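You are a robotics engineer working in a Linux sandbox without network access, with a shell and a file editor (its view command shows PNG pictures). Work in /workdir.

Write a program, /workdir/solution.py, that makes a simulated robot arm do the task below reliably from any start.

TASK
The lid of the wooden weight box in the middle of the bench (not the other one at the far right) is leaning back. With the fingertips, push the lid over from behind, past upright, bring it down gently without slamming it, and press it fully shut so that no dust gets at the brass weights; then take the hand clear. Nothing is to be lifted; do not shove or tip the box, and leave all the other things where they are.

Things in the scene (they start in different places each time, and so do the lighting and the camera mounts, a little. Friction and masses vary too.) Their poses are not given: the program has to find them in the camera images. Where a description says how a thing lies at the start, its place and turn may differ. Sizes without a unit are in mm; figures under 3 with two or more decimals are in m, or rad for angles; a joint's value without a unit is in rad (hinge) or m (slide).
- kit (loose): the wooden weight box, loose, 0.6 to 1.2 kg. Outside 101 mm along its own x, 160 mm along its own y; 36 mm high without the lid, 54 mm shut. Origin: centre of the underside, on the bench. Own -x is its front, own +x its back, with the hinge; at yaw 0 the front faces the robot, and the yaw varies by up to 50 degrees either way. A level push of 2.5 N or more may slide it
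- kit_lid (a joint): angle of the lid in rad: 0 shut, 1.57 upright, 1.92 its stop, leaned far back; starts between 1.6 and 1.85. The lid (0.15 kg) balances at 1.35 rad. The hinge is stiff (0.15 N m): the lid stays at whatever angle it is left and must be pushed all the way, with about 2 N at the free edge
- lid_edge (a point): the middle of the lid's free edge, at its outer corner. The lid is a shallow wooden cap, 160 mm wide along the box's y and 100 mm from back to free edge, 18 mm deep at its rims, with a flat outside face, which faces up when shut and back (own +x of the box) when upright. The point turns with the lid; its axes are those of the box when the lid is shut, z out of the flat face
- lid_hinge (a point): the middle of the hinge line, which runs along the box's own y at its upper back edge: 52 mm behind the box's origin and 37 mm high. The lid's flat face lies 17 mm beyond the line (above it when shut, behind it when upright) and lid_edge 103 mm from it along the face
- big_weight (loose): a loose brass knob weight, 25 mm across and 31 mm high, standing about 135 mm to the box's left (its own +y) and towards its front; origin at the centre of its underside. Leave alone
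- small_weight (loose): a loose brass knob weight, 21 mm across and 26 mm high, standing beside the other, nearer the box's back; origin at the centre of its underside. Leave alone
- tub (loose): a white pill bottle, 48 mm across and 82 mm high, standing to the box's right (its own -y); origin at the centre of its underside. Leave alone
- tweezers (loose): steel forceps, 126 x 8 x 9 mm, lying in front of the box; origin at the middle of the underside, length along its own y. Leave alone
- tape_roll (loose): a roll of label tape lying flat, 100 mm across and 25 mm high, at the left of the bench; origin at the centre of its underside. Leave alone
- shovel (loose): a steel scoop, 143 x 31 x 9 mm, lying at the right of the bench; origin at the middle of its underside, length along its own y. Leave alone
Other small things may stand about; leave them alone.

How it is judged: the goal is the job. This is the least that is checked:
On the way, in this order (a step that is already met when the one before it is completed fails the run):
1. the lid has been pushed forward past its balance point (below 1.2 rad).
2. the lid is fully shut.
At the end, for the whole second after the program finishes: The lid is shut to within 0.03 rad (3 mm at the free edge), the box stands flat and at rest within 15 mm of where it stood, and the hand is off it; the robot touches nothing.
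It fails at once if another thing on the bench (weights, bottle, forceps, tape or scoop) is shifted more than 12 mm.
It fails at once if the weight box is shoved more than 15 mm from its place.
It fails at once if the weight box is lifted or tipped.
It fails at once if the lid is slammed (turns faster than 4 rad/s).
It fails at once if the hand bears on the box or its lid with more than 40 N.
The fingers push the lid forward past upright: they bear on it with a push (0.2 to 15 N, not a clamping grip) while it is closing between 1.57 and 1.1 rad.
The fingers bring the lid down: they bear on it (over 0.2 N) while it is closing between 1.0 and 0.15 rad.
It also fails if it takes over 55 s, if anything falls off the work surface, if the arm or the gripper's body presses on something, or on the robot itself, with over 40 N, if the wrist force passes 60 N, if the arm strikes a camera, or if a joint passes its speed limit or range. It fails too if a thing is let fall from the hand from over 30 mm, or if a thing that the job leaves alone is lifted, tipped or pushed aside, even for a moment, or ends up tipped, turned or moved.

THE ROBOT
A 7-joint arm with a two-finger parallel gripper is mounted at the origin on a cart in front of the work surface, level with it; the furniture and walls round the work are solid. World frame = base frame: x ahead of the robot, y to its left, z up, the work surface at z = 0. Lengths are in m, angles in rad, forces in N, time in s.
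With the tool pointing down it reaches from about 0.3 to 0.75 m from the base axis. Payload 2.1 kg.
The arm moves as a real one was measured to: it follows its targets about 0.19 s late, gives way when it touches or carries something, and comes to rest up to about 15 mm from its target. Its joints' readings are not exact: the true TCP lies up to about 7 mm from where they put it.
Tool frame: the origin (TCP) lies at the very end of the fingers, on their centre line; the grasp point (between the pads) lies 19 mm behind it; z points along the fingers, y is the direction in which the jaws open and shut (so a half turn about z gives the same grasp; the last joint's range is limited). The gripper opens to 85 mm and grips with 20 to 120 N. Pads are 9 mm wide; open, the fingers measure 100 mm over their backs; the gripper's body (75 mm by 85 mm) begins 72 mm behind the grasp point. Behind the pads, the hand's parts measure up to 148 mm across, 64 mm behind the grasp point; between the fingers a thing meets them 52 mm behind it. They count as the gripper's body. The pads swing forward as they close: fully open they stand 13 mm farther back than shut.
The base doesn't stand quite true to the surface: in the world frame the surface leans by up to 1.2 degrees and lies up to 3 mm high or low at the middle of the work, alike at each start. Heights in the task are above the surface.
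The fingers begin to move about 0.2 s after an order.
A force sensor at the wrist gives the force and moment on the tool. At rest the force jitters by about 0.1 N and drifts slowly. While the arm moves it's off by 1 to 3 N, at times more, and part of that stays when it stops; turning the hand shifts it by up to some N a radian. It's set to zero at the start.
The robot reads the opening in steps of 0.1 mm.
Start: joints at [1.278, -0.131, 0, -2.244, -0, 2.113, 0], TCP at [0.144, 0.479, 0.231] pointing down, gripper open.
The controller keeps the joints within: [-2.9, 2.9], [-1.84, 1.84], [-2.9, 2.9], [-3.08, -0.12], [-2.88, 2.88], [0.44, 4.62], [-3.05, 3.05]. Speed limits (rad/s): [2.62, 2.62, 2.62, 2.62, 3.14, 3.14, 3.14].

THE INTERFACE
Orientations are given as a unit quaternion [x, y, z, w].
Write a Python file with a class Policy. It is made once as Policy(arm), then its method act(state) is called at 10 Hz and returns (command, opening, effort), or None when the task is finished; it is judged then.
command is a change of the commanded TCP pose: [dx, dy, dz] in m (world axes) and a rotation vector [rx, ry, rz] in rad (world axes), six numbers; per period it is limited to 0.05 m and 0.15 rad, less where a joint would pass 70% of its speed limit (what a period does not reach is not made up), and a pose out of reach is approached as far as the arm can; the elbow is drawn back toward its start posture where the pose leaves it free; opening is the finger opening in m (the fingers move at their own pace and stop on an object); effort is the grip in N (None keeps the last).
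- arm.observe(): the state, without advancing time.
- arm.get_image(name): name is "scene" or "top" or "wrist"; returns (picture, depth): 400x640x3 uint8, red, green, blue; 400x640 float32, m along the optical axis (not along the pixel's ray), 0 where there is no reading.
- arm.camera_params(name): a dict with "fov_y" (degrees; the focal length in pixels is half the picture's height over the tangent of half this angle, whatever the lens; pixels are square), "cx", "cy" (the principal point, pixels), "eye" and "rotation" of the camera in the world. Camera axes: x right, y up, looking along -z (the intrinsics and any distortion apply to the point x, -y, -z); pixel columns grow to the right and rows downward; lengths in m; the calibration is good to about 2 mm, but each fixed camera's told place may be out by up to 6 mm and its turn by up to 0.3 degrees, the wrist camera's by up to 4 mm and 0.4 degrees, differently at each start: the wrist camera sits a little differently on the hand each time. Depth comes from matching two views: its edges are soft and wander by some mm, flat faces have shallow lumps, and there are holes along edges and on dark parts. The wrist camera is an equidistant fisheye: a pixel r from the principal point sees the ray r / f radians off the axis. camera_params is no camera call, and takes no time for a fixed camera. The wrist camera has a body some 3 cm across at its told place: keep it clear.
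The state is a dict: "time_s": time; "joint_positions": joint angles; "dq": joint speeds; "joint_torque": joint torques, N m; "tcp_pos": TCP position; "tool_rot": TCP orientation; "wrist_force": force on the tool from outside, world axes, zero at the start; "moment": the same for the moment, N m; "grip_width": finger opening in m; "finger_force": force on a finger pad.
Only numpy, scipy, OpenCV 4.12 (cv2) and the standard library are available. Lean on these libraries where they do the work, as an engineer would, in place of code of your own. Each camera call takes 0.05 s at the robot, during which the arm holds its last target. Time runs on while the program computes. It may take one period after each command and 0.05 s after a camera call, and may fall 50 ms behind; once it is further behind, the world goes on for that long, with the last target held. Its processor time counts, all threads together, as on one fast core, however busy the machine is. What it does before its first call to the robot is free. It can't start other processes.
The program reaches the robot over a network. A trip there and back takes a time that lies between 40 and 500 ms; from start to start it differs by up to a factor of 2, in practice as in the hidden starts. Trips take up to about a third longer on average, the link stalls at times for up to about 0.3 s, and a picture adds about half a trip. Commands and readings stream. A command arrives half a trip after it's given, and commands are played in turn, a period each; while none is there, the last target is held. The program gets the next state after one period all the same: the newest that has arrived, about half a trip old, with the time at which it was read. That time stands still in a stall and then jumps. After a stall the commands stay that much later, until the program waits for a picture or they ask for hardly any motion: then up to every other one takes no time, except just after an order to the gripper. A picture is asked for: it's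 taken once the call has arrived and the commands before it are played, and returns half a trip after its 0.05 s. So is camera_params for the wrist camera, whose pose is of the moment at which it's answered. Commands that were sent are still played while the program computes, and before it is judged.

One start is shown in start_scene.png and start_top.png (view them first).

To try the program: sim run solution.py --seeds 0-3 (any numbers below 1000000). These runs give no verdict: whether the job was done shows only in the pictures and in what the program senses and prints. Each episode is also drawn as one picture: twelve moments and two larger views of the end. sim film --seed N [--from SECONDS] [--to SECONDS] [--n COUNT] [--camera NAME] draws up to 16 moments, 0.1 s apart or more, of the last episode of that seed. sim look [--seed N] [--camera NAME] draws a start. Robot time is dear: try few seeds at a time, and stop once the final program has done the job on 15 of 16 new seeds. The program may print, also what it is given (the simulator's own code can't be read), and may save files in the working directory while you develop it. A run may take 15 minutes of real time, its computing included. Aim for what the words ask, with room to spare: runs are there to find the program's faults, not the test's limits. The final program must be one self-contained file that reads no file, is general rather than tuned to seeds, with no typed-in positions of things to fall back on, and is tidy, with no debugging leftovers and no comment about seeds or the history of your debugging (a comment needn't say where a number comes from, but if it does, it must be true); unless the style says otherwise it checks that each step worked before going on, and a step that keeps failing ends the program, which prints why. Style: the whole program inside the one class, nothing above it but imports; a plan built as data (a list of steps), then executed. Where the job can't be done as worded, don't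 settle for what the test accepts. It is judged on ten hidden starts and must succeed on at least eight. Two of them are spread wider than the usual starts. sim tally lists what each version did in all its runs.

View /workdir/start_scene.png

View /workdir/start_top.png

```bash
cd /workdir; ls -la; sim --help; sim run --help; sim film --help; sim look --help; nproc; python3 -c "import matplotlib; print(matplotlib.__version__)"
```

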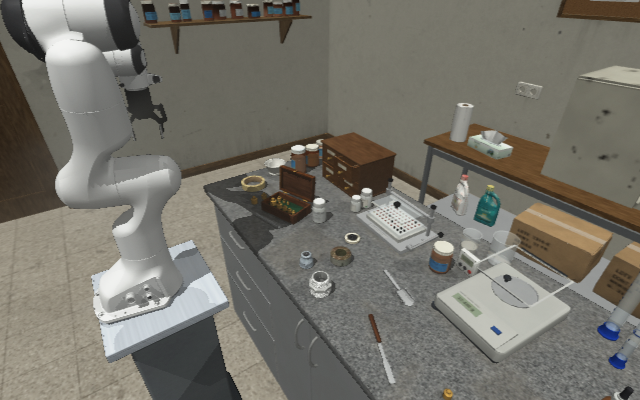

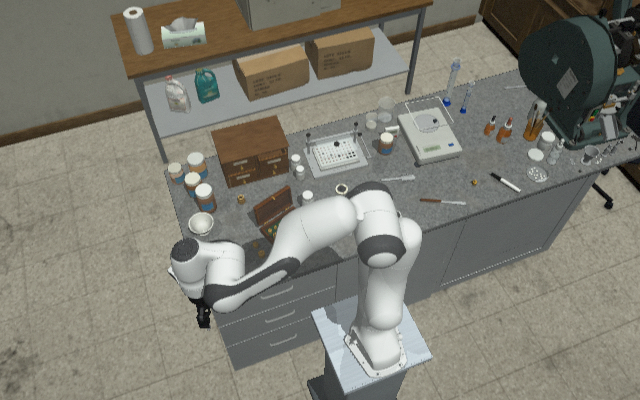

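```text
total 796
drwxr-xr-x  3 agent agent   4096 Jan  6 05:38 .
drwxr-xr-x 23 root  root    4096 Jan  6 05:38 ..
drwxr-xr-x  2 agent agent   4096 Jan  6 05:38 pics
-rw-r--r--  1 agent agent 363897 Jan  1  1970 start_scene.png
-rw-r--r--  1 agent agent 436971 Jan  1  1970 start_top.png
usage: sim [-h] {run,look,film,tally} ...

positional arguments:
  {run,look,film,tally}

options:
  -h, --help            show this help message and exit
usage: sim run [-h] [--seeds SEEDS] [--film] program

positional arguments:
  program

options:
  -h, --help     show this help message and exit
  --seeds SEEDS
  --film
usage: sim film [-h] [--seed SEED] [--from START] [--to STOP] [--n N]
                [--camera CAMERA]

options:
  -h, --help       show this help message and exit
  --seed SEED
  --from START
  --to STOP
  --n N
  --camera CAMERA
usage: sim look [-h] [--seed SEED] [--camera CAMERA]

options:
  -h, --help       show this help message and exit
  --seed SEED
  --camera CAMERA
4
Traceback (most recent call last):
  File "<string>", line 1, in <module>
    import matplotlib; print(matplotlib.__version__)
    ^^^^^^^^^^^^^^^^^
ModuleNotFoundError: No module named 'matplotlib'
```

```bash
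cd /workdir; mkdir -p d; cat > probe.py <<'E'
import numpy as np, pickle, time
class Policy:
    def __init__(s, arm):
        s.arm=arm
    def act(s, st):
        out={'st':st}
        print(st)
        for n in ['scene','top','wrist']:
            out[n]=(s.arm.get_image(n), s.arm.camera_params(n))
            print(n,out[n][1], s.arm.observe()['time_s'])
        pickle.dump(out,open('/workdir/d/p%d.pkl'%int(time.time()*1000),'wb'))
        return None
E
sim run probe.py --seeds 0-3; ls d pics
```

```text
seed 0: ran (2.48 s)
  peaks (forces smoothed over 0.04 s; joint_speed as a share of its limit): {'wrist_N': 0.04, 'joint_speed': 0.0}
  printed:
    {'time_s': 0.0, 'joint_positions': array([ 1.27781661e+00, -1.32122535e-01,  1.70915529e-05, -2.24308427e+00,
           -2.50825689e-07,  2.11281325e+00,  1.86171661e-05]), 'dq': array([-5.94636300e-04, -3.01899633e-04, -6.26107814e-04,  8.60488841e-05,
            2.76202109e-04,  1.06412737e-03,  9.96821818e-05]), 'joint_torque': array([ -0.15083648, -26.08422555,  -0.31657727,  22.97462742,
             0.68529146,   2.32681155,  -0.05077766]), 'tcp_pos': array([0.14452795, 0.47913597, 0.23212303]), 'tool_rot': array([ 8.02747352e-01,  5.96318565e-01,  7.43876259e-04, -5.51071383e-04]), 'wrist_force': array([0., 0., 0.]), 'moment': array([-0.00279954, -0.00181085, -0.00421096]), 'finger_force': 0.0, 'grip_width': 0.08539999999999999}
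    scene {'fov_y': 60.13594323608597, 'cx': 316.81734842488447, 'cy': 201.446421145257, 'eye': array([ 0.00222103, -0.8504986 ,  0.69265811]), 'rotation': array([ 0.47255178, -0.12049894, -0.24986894,  0.83650483])} 0.2417
    top {'fov_y': 40.81472205083378, 'cx': 319.5086506883226, 'cy': 201.09341845019247, 'eye': array([-0.54138831,  0.44532867,  1.73271291]), 'rotation': array([-0.16580396,  0.25352656,  0.79388887, -0.52723221])} 0.5667
    wrist {'fov_y': 63.520286980939304, 'cx': 322.11759677215935, 'cy': 195.98901252202114, 'eye': array([0.12423465, 0.39998437, 0.40431583]), 'rotation': array([-0.02098676, -0.14388704,  0.9787994 ,  0.14424915])} 1.0833
seed 1: ran (2.96 s)
  peaks (forces smoothed over 0.04 s; joint_speed as a share of its limit): {'wrist_N': 0.04, 'joint_speed': 0.0}
  printed:
    {'time_s': 0.0, 'joint_positions': array([ 1.27782854e+00, -1.32111602e-01,  4.55012256e-07, -2.24309614e+00,
            3.11906950e-06,  2.11284481e+00, -4.96206829e-06]), 'dq': array([-5.01579386e-04, -6.55683892e-05,  5.88000371e-04,  6.36569026e-04,
            3.56082791e-04,  5.81089338e-04,  2.81997639e-04]), 'joint_torque': array([ -0.15030298, -26.08025582,  -0.31466888,  22.97935294,
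             0.68882764,   2.3283362 ,  -0.05083982]), 'tcp_pos': array([0.14453019, 0.47913871, 0.23211488]), 'tool_rot': array([ 8.02742197e-01,  5.96325498e-01,  7.45880023e-04, -5.55707884e-04]), 'wrist_force': array([0., 0., 0.]), 'moment': array([ 0.00415542, -0.0095074 ,  0.00281286]), 'finger_force': 0.0, 'grip_width': 0.08539999999999999}
    scene {'fov_y': 60.13594323608597, 'cx': 316.81734842488447, 'cy': 201.446421145257, 'eye': array([ 0.01840851, -0.83212018,  0.69527155]), 'rotation': array([ 0.47022689, -0.13109412, -0.24326026,  0.83816791])} 0.3167
    top {'fov_y': 40.81472205083378, 'cx': 319.5086506883226, 'cy': 201.09341845019247, 'eye': array([-0.54163996,  0.43464899,  1.72820469]), 'rotation': array([-0.16476512,  0.24710131,  0.80663184, -0.5110171 ])} 0.7833
    wrist {'fov_y': 63.520286980939304, 'cx': 322.11759677215935, 'cy': 195.98901252202114, 'eye': array([0.12423123, 0.39998589, 0.40431564]), 'rotation': array([-0.02098676, -0.14388724,  0.97879938,  0.14424907])} 1.525
seed 2: ran (2.48 s)
  peaks (forces smoothed over 0.04 s; joint_speed as a share of its limit): {'wrist_N': 0.04, 'joint_speed': 0.0}
  printed:
    {'time_s': 0.0, 'joint_positions': array([ 1.27784459e+00, -1.32111194e-01,  8.12748844e-06, -2.24308538e+00,
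           -9.85977867e-06,  2.11285438e+00,  2.98813059e-06]), 'dq': array([ 4.38422757e-04,  1.88334094e-04,  2.82282487e-04, -3.77882193e-04,
            2.77525416e-04,  2.56385828e-04,  8.52867513e-05]), 'joint_torque': array([ -0.15090809, -26.08389958,  -0.32060195,  22.97458412,
             0.68637901,   2.32708097,  -0.05507155]), 'tcp_pos': array([0.1445237 , 0.47914838, 0.23212048]), 'tool_rot': array([ 8.02735511e-01,  5.96334483e-01,  7.57486490e-04, -5.56789694e-04]), 'wrist_force': array([0., 0., 0.]), 'moment': array([ 0.00104653,  0.0054598 , -0.00297361]), 'finger_force': 0.0, 'grip_width': 0.08539999999999999}
    scene {'fov_y': 60.13594323608597, 'cx': 316.81734842488447, 'cy': 201.446421145257, 'eye': array([-0.00239055, -0.85081947,  0.70127829]), 'rotation': array([ 0.46646317, -0.13085796, -0.23883074,  0.84157482])} 0.2333
    top {'fov_y': 40.81472205083378, 'cx': 319.5086506883226, 'cy': 201.09341845019247, 'eye': array([-0.55518879,  0.42705424,  1.75713989]), 'rotation': array([-0.16952353,  0.24641627,  0.80331349, -0.51500314])} 0.5667
    wrist {'fov_y': 63.520286980939304, 'cx': 322.11759677215935, 'cy': 195.98901252202114, 'eye': array([0.12422639, 0.3999851 , 0.40431517]), 'rotation': array([-0.02098669, -0.14388712,  0.97879941,  0.14424901])} 1.0833
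seed 3: ran (3.11 s)
  peaks (forces smoothed over 0.04 s; joint_speed as a share of its limit): {'wrist_N': 0.04, 'joint_speed': 0.0}
  printed:
    {'time_s': 0.0, 'joint_positions': array([ 1.27783302e+00, -1.32113341e-01, -3.78747678e-06, -2.24308674e+00,
            1.91747109e-05,  2.11283852e+00,  6.74979453e-06]), 'dq': array([ 1.06248297e-04,  3.13928568e-04, -2.24663086e-04, -2.29716070e-04,
           -3.07815123e-05, -2.89148370e-04,  2.29968335e-06]), 'joint_torque': array([ -0.14687779, -26.08220437,  -0.3185294 ,  22.97095876,
             0.6862758 ,   2.3293851 ,  -0.05001132]), 'tcp_pos': array([0.14452743, 0.47914194, 0.23211953]), 'tool_rot': array([ 8.02748069e-01,  5.96317589e-01,  7.43556888e-04, -5.62908973e-04]), 'wrist_force': array([0., 0., 0.]), 'moment': array([-0.00276561, -0.0038447 , -0.00587921]), 'finger_force': 0.0, 'grip_width': 0.08539999999999999}
    scene {'fov_y': 60.13594323608597, 'cx': 316.81734842488447, 'cy': 201.446421145257, 'eye': array([ 0.00718878, -0.83915366,  0.70551131]), 'rotation': array([ 0.46949872, -0.13349394, -0.22228286,  0.84400276])} 0.35
    top {'fov_y': 40.81472205083378, 'cx': 319.5086506883226, 'cy': 201.09341845019247, 'eye': array([-0.5399703 ,  0.42664058,  1.75196129]), 'rotation': array([-0.16457927,  0.24793047,  0.79864388, -0.52307943])} 0.85
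    wrist {'fov_y': 63.520286980939304, 'cx': 322.11759677215935, 'cy': 195.98901252202114, 'eye': array([0.12423256, 0.39998545, 0.40431575]), 'rotation': array([-0.02098681, -0.14388724,  0.97879938,  0.14424903])} 1.6583
4 run
d:
p1799213955801.pkl
p1799213955875.pkl
p1799213956158.pkl
p1799213956225.pkl

pics:
```

```bash
cd /workdir; cat > v.py <<'E'
import numpy as np, pickle, glob, cv2
from scipy.spatial.transform import Rotation as R
def cloud(n,dep,c):
    f=200/np.tan(np.radians(c['fov_y'])/2)
    v,u=np.mgrid[:400,:640]
    x=(u-c['cx'])/f;y=(v-c['cy'])/f
    if n=='wrist':
        r=np.hypot(x,y)+1e-9;k=np.tan(np.minimum(r,1.5))/r;x=x*k;y=y*k
    P=np.stack([x*dep,-y*dep,-dep],-1)
    return P@R.from_quat(c['rotation']).as_matrix().T+c['eye']
def ortho(P,im,ok,x0=.2,x1=.95,y0=-.25,y1=.65,s=800):
    H=int((x1-x0)*s);W=int((y1-y0)*s)
    o=np.zeros((H,W,3),np.uint8);h=np.zeros((H,W),np.uint8)
    p=P[ok];c=im[ok];m=(p[:,2]<.25)&(p[:,2]>-.03);p=p[m];c=c[m]
    for i in np.argsort(p[:,2]):
        q=(int((y1-p[i,1])*s),int((x1-p[i,0])*s))
        cv2.circle(o,q,1,tuple(int(a) for a in c[i][::-1]),-1)
        cv2.circle(h,q,1,int(np.clip((p[i,2]+.02)/.2*255,1,255)),-1)
    return np.hstack([o,cv2.applyColorMap(h,cv2.COLORMAP_TURBO)])
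if __name__=='__main__':
  rows=[];rows2=[]
  for fn in sorted(glob.glob('d/p*.pkl')):
    d=pickle.load(open(fn,'rb'))
    (im,dep),c=d['scene'];(im2,dep2),c2=d['top']
    rows.append(np.hstack([cv2.resize(im[120:260,220:420,::-1],None,fx=3,fy=3),cv2.resize(im2[120:260,170:370,::-1],None,fx=3,fy=3),cv2.resize(d['wrist'][0][0][...,::-1],(672,420))]))
    rows2.append(ortho(cloud('scene',dep,c),im,dep>0))
  cv2.imwrite('a.png',np.vstack(rows));cv2.imwrite('b.png',np.vstack(rows2[:3]))
E
python3 v.py
```

View /workdir/a.png

View /workdir/b.png

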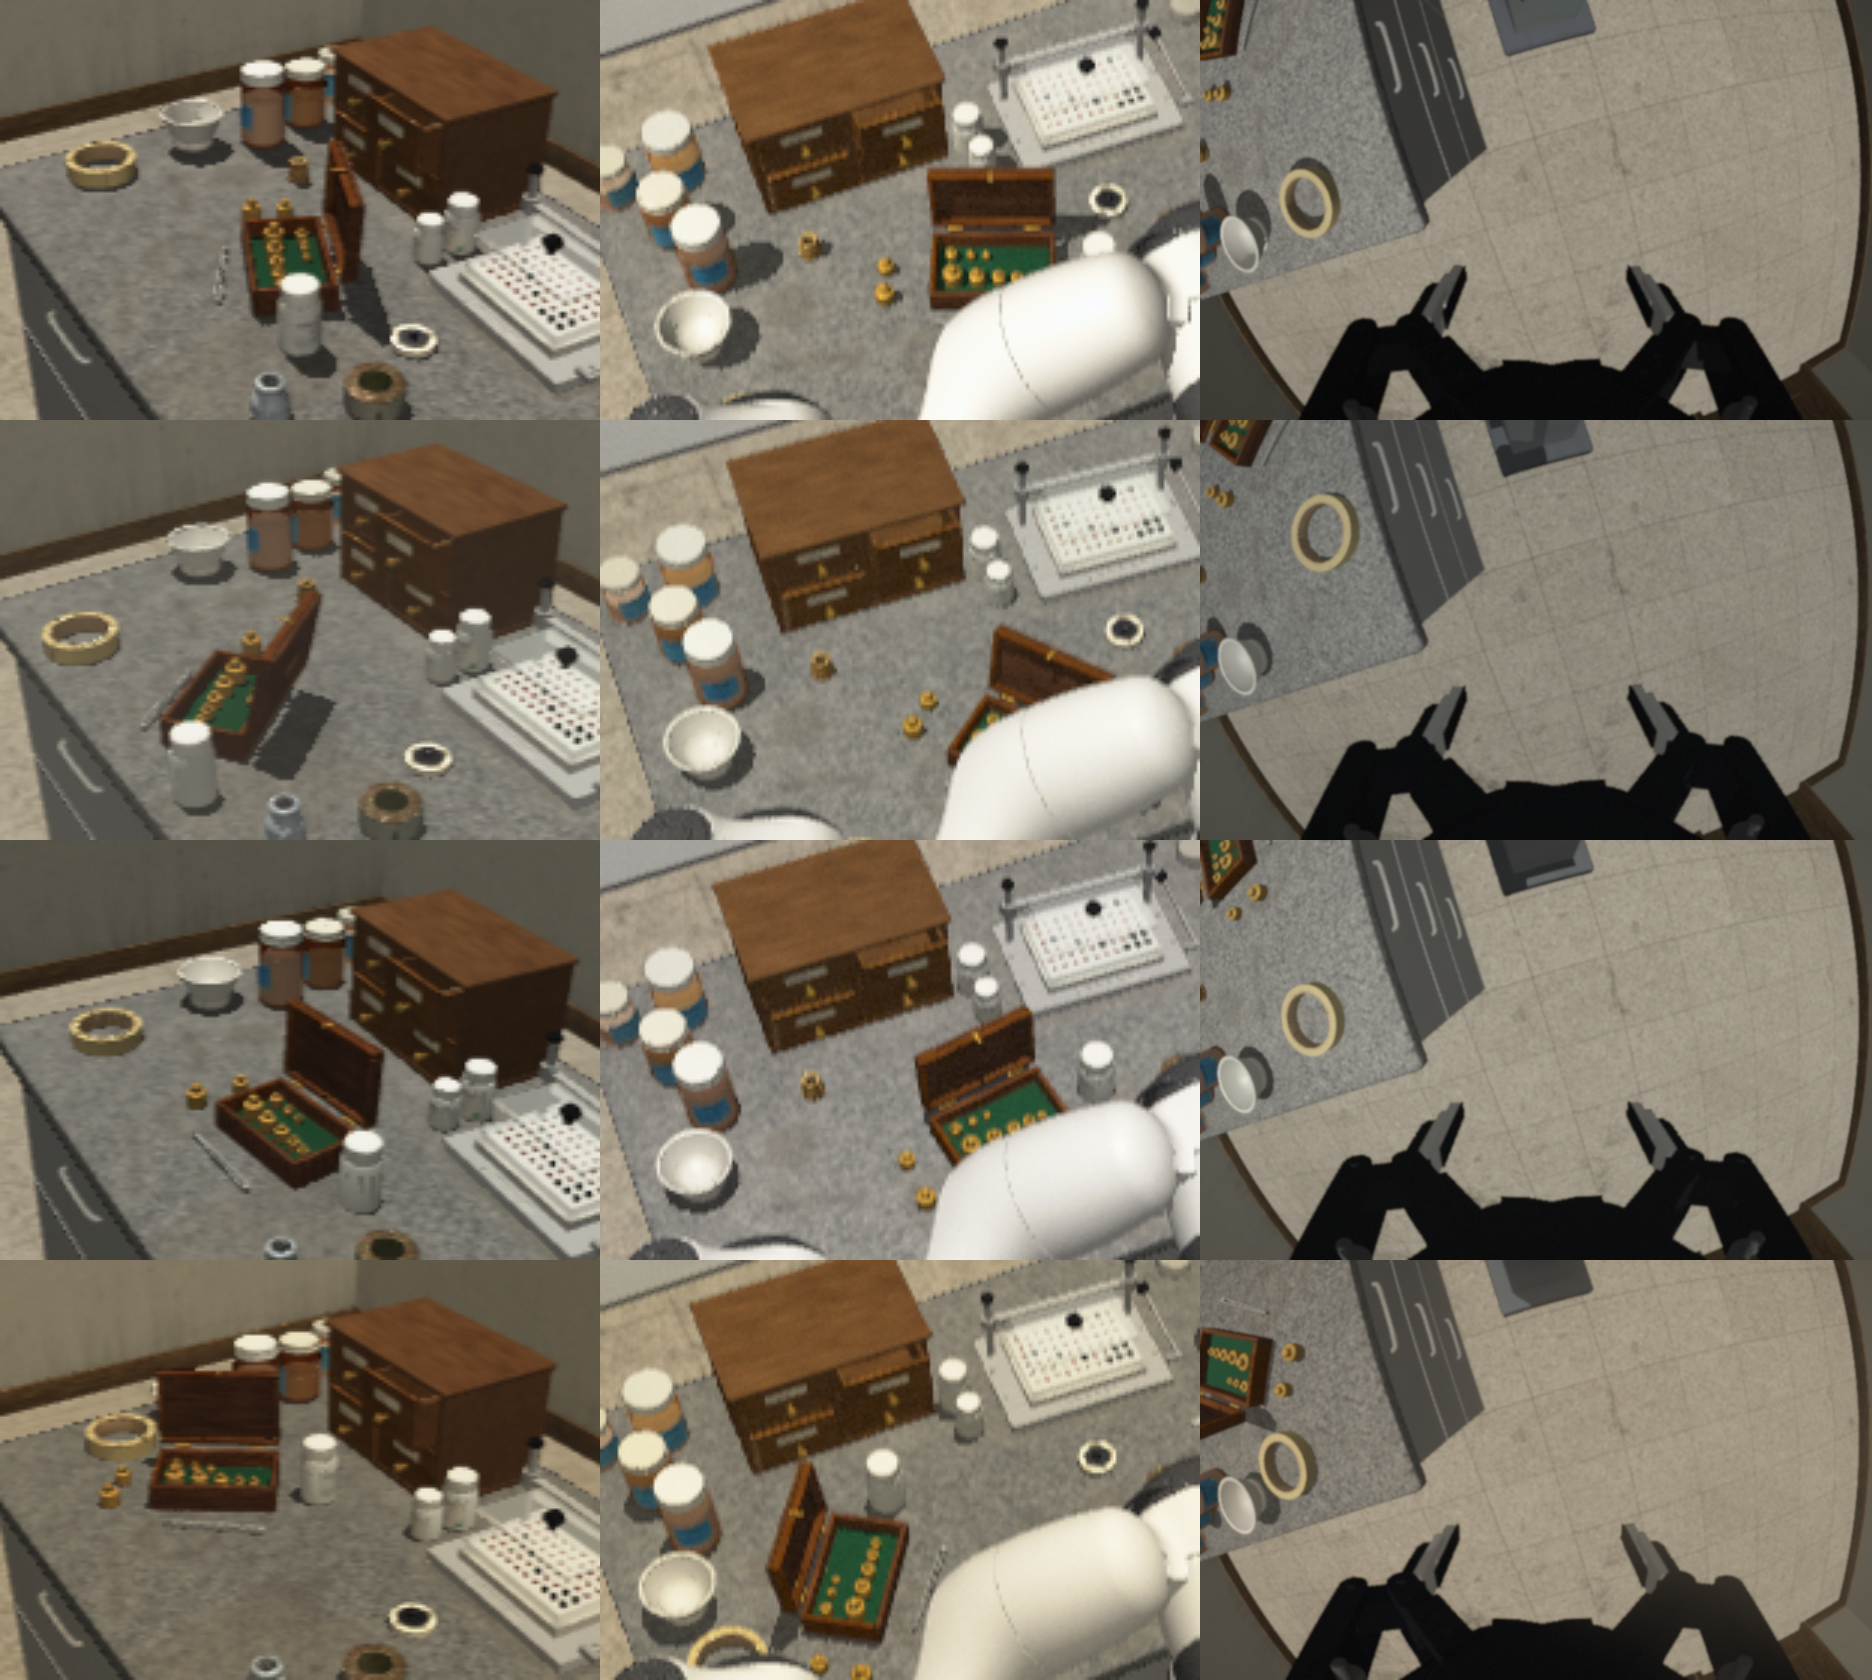

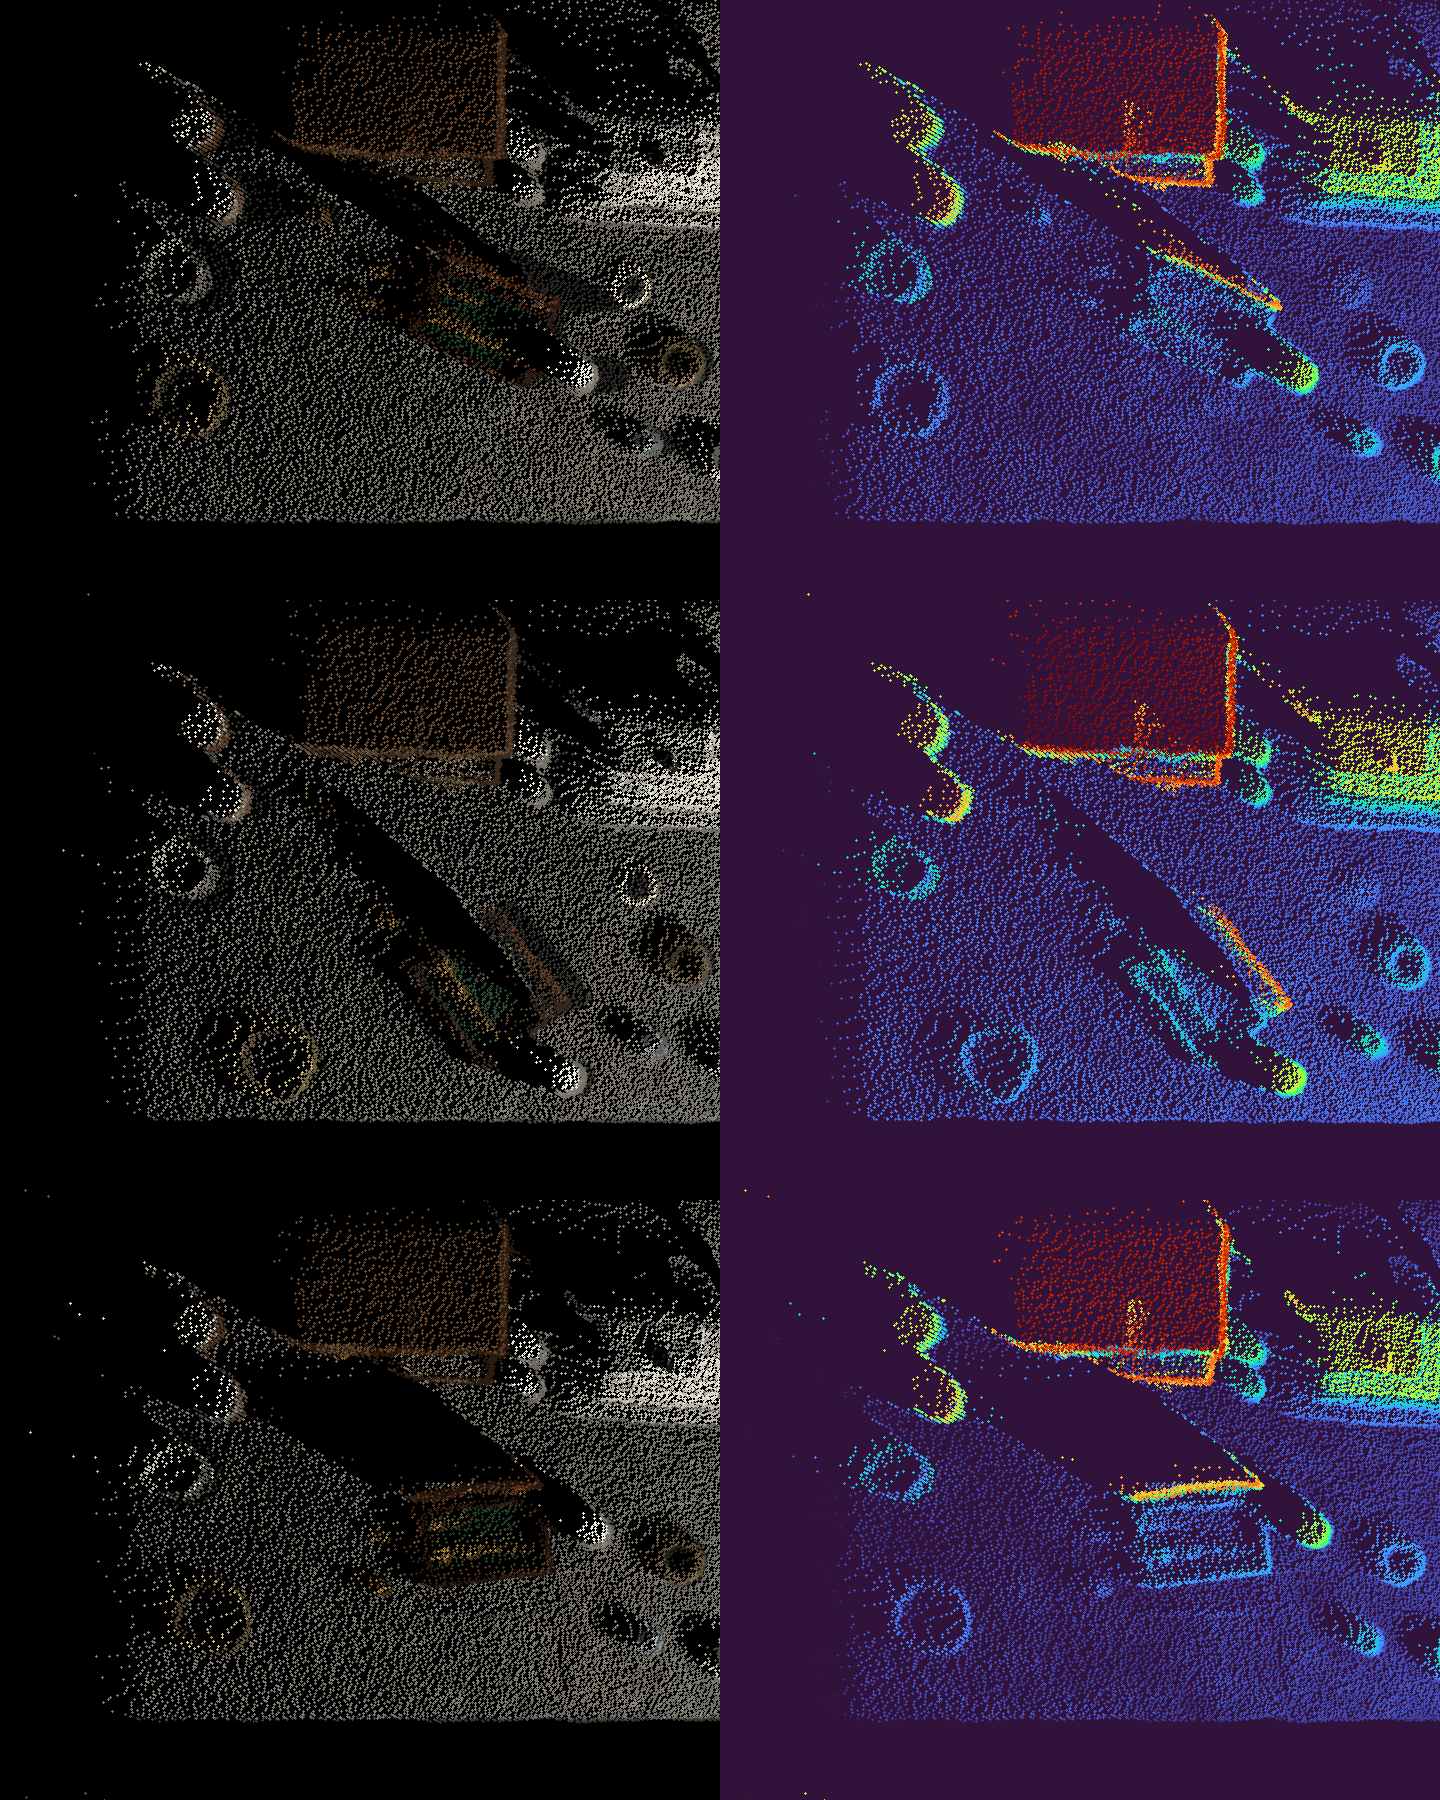

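```bash
cd /workdir; mkdir -p old; mv d/p* old/; cat > probe.py <<'E'
import numpy as np, pickle, time, cv2
from scipy.spatial.transform import Rotation as R
class Policy:
    def __init__(s, arm):
        s.arm=arm; s.g=s.run(); s.log=[]; s.out={}; s.op=0.085
    def act(s, st):
        s.st=st
        if not s.log: s.p=st['tcp_pos'].copy(); s.r=R.from_quat(st['tool_rot'])
        s.log.append(dict(st,cmd=s.p.copy(),cr=s.r.as_quat()))
        return next(s.g,None)
    def go(s,p,r):
        c=np.r_[p-s.p,(r*s.r.inv()).as_rotvec()]; s.p=np.array(p); s.r=r
        return c,s.op,20
    def move(s,p,yaw,T,hold=8):
        r=R.from_euler('z',yaw)*R.from_quat([1,0,0,0]); p0=s.p.copy(); r0=s.r; rv=(r*r0.inv()).as_rotvec()
        for u in np.linspace(0,1,int(T*10)+1)[1:]:
            k=u*u*(3-2*u); yield s.go(p0+k*(np.array(p)-p0),R.from_rotvec(k*rv)*r0)
        for i in range(hold): yield s.go(s.p,s.r)
    def snap(s,n,k):
        s.out[k]=(s.arm.get_image(n), s.arm.camera_params(n), s.arm.observe())
    def run(s):
        s.snap('scene','scene'); s.snap('top','top')
        (im,dep),c,_=s.out['scene']
        f=200/np.tan(np.radians(c['fov_y'])/2); v,u=np.mgrid[:400,:640]
        P=np.stack([(u-c['cx'])/f*dep,-(v-c['cy'])/f*dep,-dep],-1)@R.from_quat(c['rotation']).as_matrix().T+c['eye']
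        h=cv2.cvtColor(im,cv2.COLOR_RGB2HSV)
        m=(h[...,0]>50)&(h[...,0]<85)&(h[...,1]>90)&(dep>0)&(np.hypot(P[...,0],P[...,1])<.8)&(abs(P[...,2]-.02)<.04)
        c=np.median(P[m],0); print(m.sum(),c)
        yield from s.move([c[0]+.02,c[1],.24],0,3.5)
        s.snap('wrist','w1')
        s.op=0
        yield from s.move([c[0]+.07,c[1],.19],0,1.5)
        s.snap('wrist','w2'); s.snap('scene','s2')
        yield from s.move([c[0]-.03,c[1],.19],0,4,10)
        yield from s.move([c[0]-.03,c[1],.12],0,3,10)
        s.snap('scene','s3');s.snap('wrist','w3')
        s.out['log']=s.log
        pickle.dump(s.out,open('/workdir/d/p%d.pkl'%int(time.time()*1000),'wb'))
E
sim run probe.py --seeds 0-3; ls d pics
cat > v2.py <<'E'
from v import *
np.set_printoptions(precision=1,suppress=True,linewidth=200)
rows=[];r2=[]
for i,fn in enumerate(sorted(glob.glob('d/p*.pkl'))):
    d=pickle.load(open(fn,'rb'))
    (im,dep),c,_=d['w1']; P=cloud('wrist',dep,c)
    h=cv2.applyColorMap(np.clip((P[...,2]+.02)/.2*255,0,255).astype(np.uint8),cv2.COLORMAP_TURBO);h[dep==0]=0
    rows.append(np.hstack([im[...,::-1],h,d['w2'][0][0][...,::-1]]))
    if i==0:
        for l in d['log'][::2]: print('%.2f'%l['time_s'],l['cmd']*1e3,(l['tcp_pos']-l['cmd'])*1e3,np.degrees((R.from_quat(l['tool_rot'])*R.from_quat(l['cr']).inv()).as_rotvec()),l['wrist_force'],round(l['grip_width'],4))
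cv2.imwrite('a.png',np.vstack(rows))
E
python3 v2.py
```

View /workdir/a.png

```text
seed 0: ran (19.79 s)
  peaks (forces smoothed over 0.04 s; joint_speed as a share of its limit): {'wrist_N': 0.46, 'joint_speed': 0.15}
  printed:
    119 [0.45449257 0.04693831 0.01860295]
seed 1: ran (20.97 s)
  peaks (forces smoothed over 0.04 s; joint_speed as a share of its limit): {'wrist_N': 0.42, 'joint_speed': 0.15}
  printed:
    65 [0.59326845 0.21403731 0.016036  ]
seed 2: ran (19.77 s)
  peaks (forces smoothed over 0.04 s; joint_speed as a share of its limit): {'wrist_N': 0.48, 'joint_speed': 0.14}
  printed:
    170 [0.55297118 0.06005312 0.01371584]
seed 3: ran (21.32 s)
  peaks (forces smoothed over 0.04 s; joint_speed as a share of its limit): {'wrist_N': 0.5, 'joint_speed': 0.15}
  printed:
    126 [0.54757798 0.03813595 0.0060144 ]
seed 0 drawn, picture: /workdir/pics/film_8_0.png
seed 1 drawn, picture: /workdir/pics/film_8_1.png
seed 2 drawn, picture: /workdir/pics/film_8_2.png
seed 3 drawn, picture: /workdir/pics/film_8_3.png
4 run
d:
p1799214057212.pkl
p1799214057917.pkl
p1799214058346.pkl
p1799214058395.pkl

pics:
film_8_0.png
film_8_1.png
film_8_2.png
film_8_3.png
0.00 [144.5 479.1 232.1] [0. 0. 0.] [0. 0. 0.] [0. 0. 0.] 0.0854
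0.77 [147.6 475.1 232.2] [-3.1  4.1 -0.1] [ 0.  -0.   0.7] [-0.1 -0.1 -0.1] 0.0854
0.97 [156.5 463.5 232.4] [-11.6  15.5  -0.3] [ 0.  -0.   2.6] [-0.4 -0.3 -0. ] 0.0851
1.17 [170.3 445.4 232.7] [-20.8  32.   -0.8] [-0.   0.   5.1] [-0.2  0.4 -0.2] 0.085
1.37 [188.4 421.7 233.2] [-27.4  46.8  -2.8] [-0.2  0.2  7.4] [-0.2  1.6 -0.4] 0.085
1.57 [209.9 393.5 233.7] [-33.4  57.6  -3.6] [-0.2  0.5  9.1] [ 0.1  0.2 -0.1] 0.085
1.77 [234.3 361.6 234.3] [-39.2  66.   -3.2] [-0.   0.8 10.3] [ 0.8  0.8 -0.6] 0.085
1.97 [260.7 327.  234.9] [-42.5  71.9  -3.1] [ 0.1  0.8 11.3] [ 2.3 -0.9 -0.2] 0.085
2.17 [288.4 290.8 235.6] [-44.2  75.7  -3.2] [ 0.3  0.6 12. ] [ 1.8 -0.7 -0.4] 0.085
2.37 [316.6 253.8 236.2] [-44.5  77.6  -3.2] [ 0.6  0.4 12.4] [ 2.4 -0.9 -0.4] 0.085
2.57 [344.6 217.  236.9] [-44.   77.3  -3.2] [ 0.7  0.2 12.5] [ 3.7 -2.1  0.3] 0.085
2.77 [371.7 181.5 237.5] [-42.8  74.7  -2.9] [ 0.8  0.  12.3] [ 5.1 -1.1 -0.8] 0.085
2.97 [397.2 148.2 238.2] [-41.8  69.7  -3.5] [ 0.9 -0.1 11.8] [ 5.2 -2.6  0.6] 0.085
3.17 [420.3 118.  238.7] [-43.3  62.1  -4.2] [ 1.1 -0.1 11. ] [ 4.6 -3.8 -0.8] 0.085
3.37 [440.2  91.9 239.2] [-41.8  54.5  -1.4] [ 1.4 -0.5  9.9] [ 5.3 -5.3  0.1] 0.085
3.57 [456.2  70.9 239.6] [-36.4  45.1  -0.1] [ 1.2 -0.7  8.5] [ 5.9 -6.   0.1] 0.085
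3.77 [467.6  55.9 239.8] [-28.4  33.   -0.1] [ 0.7 -0.7  6.8] [ 6.2 -5.9  0.3] 0.085
3.97 [473.7  48.  240. ] [-18.4  18.7  -0.3] [-0.  -0.8  4.9] [ 6.  -6.1 -0.3] 0.085
4.17 [474.5  46.9 240. ] [-7.7  4.1 -0.5] [-0.3 -0.7  2.7] [ 6. -7.  0.] 0.085
4.37 [474.5  46.9 240. ] [-1.4 -3.7 -1. ] [-0.4 -0.7  1.3] [ 6.  -6.6 -0.3] 0.085
4.57 [474.5  46.9 240. ] [ 0.1 -3.9 -1.2] [-0.5 -0.6  1. ] [ 6.3 -6.5 -0. ] 0.085
4.77 [474.5  46.9 240. ] [ 0.  -3.  -1.1] [-0.5 -0.6  0.8] [ 5.9 -6.6 -0.1] 0.085
5.50 [475.1  46.9 239.4] [-0.7 -3.4 -0.3] [-0.6 -0.6  0.4] [ 5.9 -6.6 -0.3] 0.085
5.70 [479.7  46.9 234.8] [-5.2 -3.4  4.2] [-0.6 -0.6  0.4] [ 5.8 -6.4  0. ] 0.085
5.90 [487.5  46.9 227. ] [-12.9  -3.3  11.3] [-0.6 -0.5  0.3] [ 6.  -6.7  0.2] 0.0692
6.10 [497.   46.9 217.5] [-21.   -3.4  17.3] [-0.7 -0.1 -0. ] [ 6.1 -6.1  0.3] 0.0391
6.30 [506.9  46.9 207.6] [-24.8  -3.4  20.2] [-0.8  0.1 -0.2] [ 5.5 -7.   0.2] 0.0091
6.50 [515.7  46.9 198.8] [-24.4  -3.5  19.3] [-0.8  0.1 -0.3] [ 5.6 -6.6 -0.2] 0.0
6.70 [522.1  46.9 192.4] [-21.   -3.6  15.5] [-0.9  0.2 -0.3] [ 6.7 -6.7  0.2] 0.0
6.90 [524.5  46.9 190. ] [-14.8  -3.7   9.1] [-0.9  0.3 -0.3] [ 5.8 -6.9  0.7] 0.0
7.10 [524.5  46.9 190. ] [-8.5 -3.8  2.8] [-1.   0.4 -0.3] [ 6.3 -6.3  0. ] 0.0
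7.30 [524.5  46.9 190. ] [-5.7 -3.8  0.2] [-1.   0.5 -0.3] [ 6.3 -6.6 -0.3] 0.0
7.50 [524.5  46.9 190. ] [-4.9 -3.8  0.4] [-1.   0.4 -0.3] [ 6.2 -6.9  0. ] 0.0
7.70 [524.5  46.9 190. ] [-4.7 -3.8  0.6] [-1.   0.4 -0.3] [ 6.1 -6.7 -0. ] 0.0
8.75 [523.8  46.9 190. ] [-4.  -3.9  0.6] [-1.   0.4 -0.3] [ 6.1 -6.6 -0.3] 0.0
8.95 [521.7  46.9 190. ] [-1.9 -3.8  0.6] [-1.   0.4 -0.3] [ 6.  -6.5 -0. ] 0.0
9.15 [518.4  46.9 190. ] [ 1.3 -3.7  0.6] [-1.   0.4 -0.3] [ 6.2 -6.7 -0.1] 0.0
9.35 [514.1  46.9 190. ] [ 5.6 -3.6  0.6] [-1.   0.4 -0.3] [ 6.3 -6.7 -0.2] 0.0
9.55 [508.9  46.9 190. ] [10.8 -3.3  0.6] [-1.   0.4 -0.3] [ 6.2 -6.6 -0. ] 0.0
9.75 [502.9  46.9 190. ] [15.3 -3.1 -0.8] [-1.   0.6 -0.2] [ 6.1 -7.  -0.1] 0.0
9.95 [496.3  46.9 190. ] [17.7 -3.  -2.5] [-1.1  0.9 -0.2] [ 6.2 -6.5 -0.2] 0.0
10.15 [489.3  46.9 190. ] [18.6 -2.9 -2.4] [-1.   1.  -0.1] [ 6.4 -6.3 -0.5] 0.0
10.35 [482.   46.9 190. ] [19.1 -2.7 -2. ] [-0.9  1.1 -0. ] [ 6.2 -7.  -0.4] 0.0
10.55 [474.5  46.9 190. ] [19.5 -2.6 -1.9] [-0.9  1.1  0.1] [ 6.5 -6.5 -0.1] 0.0
10.75 [467.   46.9 190. ] [19.6 -2.5 -2. ] [-0.8  1.1  0.1] [ 5.9 -6.8  0. ] 0.0
10.95 [459.7  46.9 190. ] [19.3 -2.5 -2. ] [-0.8  1.2  0.2] [ 6.5 -6.7 -0.3] 0.0
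11.15 [452.7  46.9 190. ] [18.8 -2.4 -1.9] [-0.8  1.2  0.3] [ 6.  -6.5 -0.6] 0.0
11.35 [446.1  46.9 190. ] [18.  -2.4 -1.8] [-0.7  1.2  0.4] [ 6.  -6.6 -0.2] 0.0
11.55 [440.1  46.9 190. ] [16.9 -2.5 -1.8] [-0.7  1.2  0.5] [ 6.4 -6.3 -0.2] 0.0
11.75 [434.9  46.9 190. ] [15.4 -2.5 -1.7] [-0.7  1.2  0.5] [ 6.4 -7.1 -0.1] 0.0
11.95 [430.6  46.9 190. ] [13.7 -2.6 -1.6] [-0.7  1.2  0.6] [ 6.7 -6.7 -0.6] 0.0
12.15 [427.3  46.9 190. ] [11.6 -2.7 -1.5] [-0.7  1.2  0.7] [ 6.5 -6.6 -0.3] 0.0
12.35 [425.2  46.9 190. ] [ 9.3 -2.8 -1.4] [-0.7  1.2  0.7] [ 6.4 -6.4 -0.3] 0.0
12.55 [424.5  46.9 190. ] [ 6.7 -2.9 -1.3] [-0.7  1.2  0.8] [ 6.2 -6.4  0. ] 0.0
12.75 [424.5  46.9 190. ] [ 4.6 -3.  -1.2] [-0.7  1.2  0.8] [ 5.9 -6.6  0.1] 0.0
12.95 [424.5  46.9 190. ] [ 3.7 -3.1 -1. ] [-0.7  1.1  0.8] [ 6.  -6.5 -0.2] 0.0
13.15 [424.5  46.9 190. ] [ 3.6 -3.2 -1. ] [-0.8  1.1  0.8] [ 6.5 -6.6 -0.1] 0.0
13.35 [424.5  46.9 190. ] [ 3.6 -3.2 -1. ] [-0.8  1.1  0.8] [ 6.3 -6.5  0. ] 0.0
13.55 [424.5  46.9 190. ] [ 3.6 -3.3 -1. ] [-0.8  1.1  0.8] [ 6.2 -6.5 -0.2] 0.0
13.75 [424.5  46.9 189.1] [ 3.7 -3.3 -0.1] [-0.8  1.1  0.8] [ 5.9 -6.5 -0.1] 0.0
13.95 [424.5  46.9 186.6] [ 3.7 -3.3  2.3] [-0.8  1.1  0.8] [ 6.  -6.4 -0. ] 0.0
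14.15 [424.5  46.9 182.7] [ 3.6 -3.3  5.5] [-0.8  1.1  0.8] [ 6.1 -6.1  0. ] 0.0
14.35 [424.5  46.9 177.7] [ 3.1 -3.3  8.6] [-0.8  1.   0.8] [ 6.2 -6.6  0.1] 0.0
14.55 [424.5  46.9 171.9] [ 2.2 -3.4 11.5] [-0.8  0.8  0.7] [ 6.1 -6.5  0. ] 0.0
14.75 [424.5  46.9 165.4] [ 1.1 -3.4 14.3] [-0.7  0.7  0.7] [ 6.  -6.7  0. ] 0.0
14.95 [424.5  46.9 158.5] [ 0.4 -3.5 16.3] [-0.7  0.5  0.7] [ 5.9 -6.6 -0.1] 0.0
15.15 [424.5  46.9 151.5] [ 0.3 -3.4 16.7] [-0.7  0.5  0.7] [ 5.5 -6.3 -0.1] 0.0
15.35 [424.5  46.9 144.6] [ 0.3 -3.4 16.5] [-0.7  0.5  0.7] [ 6.2 -6.8 -0.1] 0.0
15.55 [424.5  46.9 138.1] [ 0.4 -3.4 15.9] [-0.7  0.5  0.7] [ 6.1 -7.  -0.3] 0.0
15.75 [424.5  46.9 132.3] [ 0.4 -3.3 15. ] [-0.7  0.5  0.7] [ 6.5 -6.7 -0.2] 0.0
15.95 [424.5  46.9 127.3] [ 0.4 -3.3 13.5] [-0.7  0.5  0.7] [ 6.3 -6.2 -0. ] 0.0
16.15 [424.5  46.9 123.4] [ 0.4 -3.3 11.6] [-0.7  0.5  0.7] [ 6.2 -6.6 -0.3] 0.0
16.35 [424.5  46.9 120.9] [ 0.5 -3.2  9.2] [-0.7  0.5  0.7] [ 6.1 -6.6  0. ] 0.0
16.55 [424.5  46.9 120. ] [ 0.5 -3.2  6.3] [-0.7  0.6  0.7] [ 6.  -6.2 -0. ] 0.0
16.75 [424.5  46.9 120. ] [ 0.5 -3.2  3.9] [-0.7  0.6  0.7] [ 5.9 -6.2 -0.1] 0.0
16.95 [424.5  46.9 120. ] [ 0.5 -3.2  3. ] [-0.7  0.6  0.7] [ 6.3 -6.6  0. ] 0.0
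17.15 [424.5  46.9 120. ] [ 0.6 -3.2  3. ] [-0.7  0.6  0.7] [ 5.9 -6.8 -0.2] 0.0
17.35 [424.5  46.9 120. ] [ 0.6 -3.2  3. ] [-0.7  0.6  0.7] [ 6.3 -6.6 -0.2] 0.0
17.55 [424.5  46.9 120. ] [ 0.6 -3.2  3. ] [-0.7  0.6  0.7] [ 6.4 -6.5 -0.1] 0.0
```

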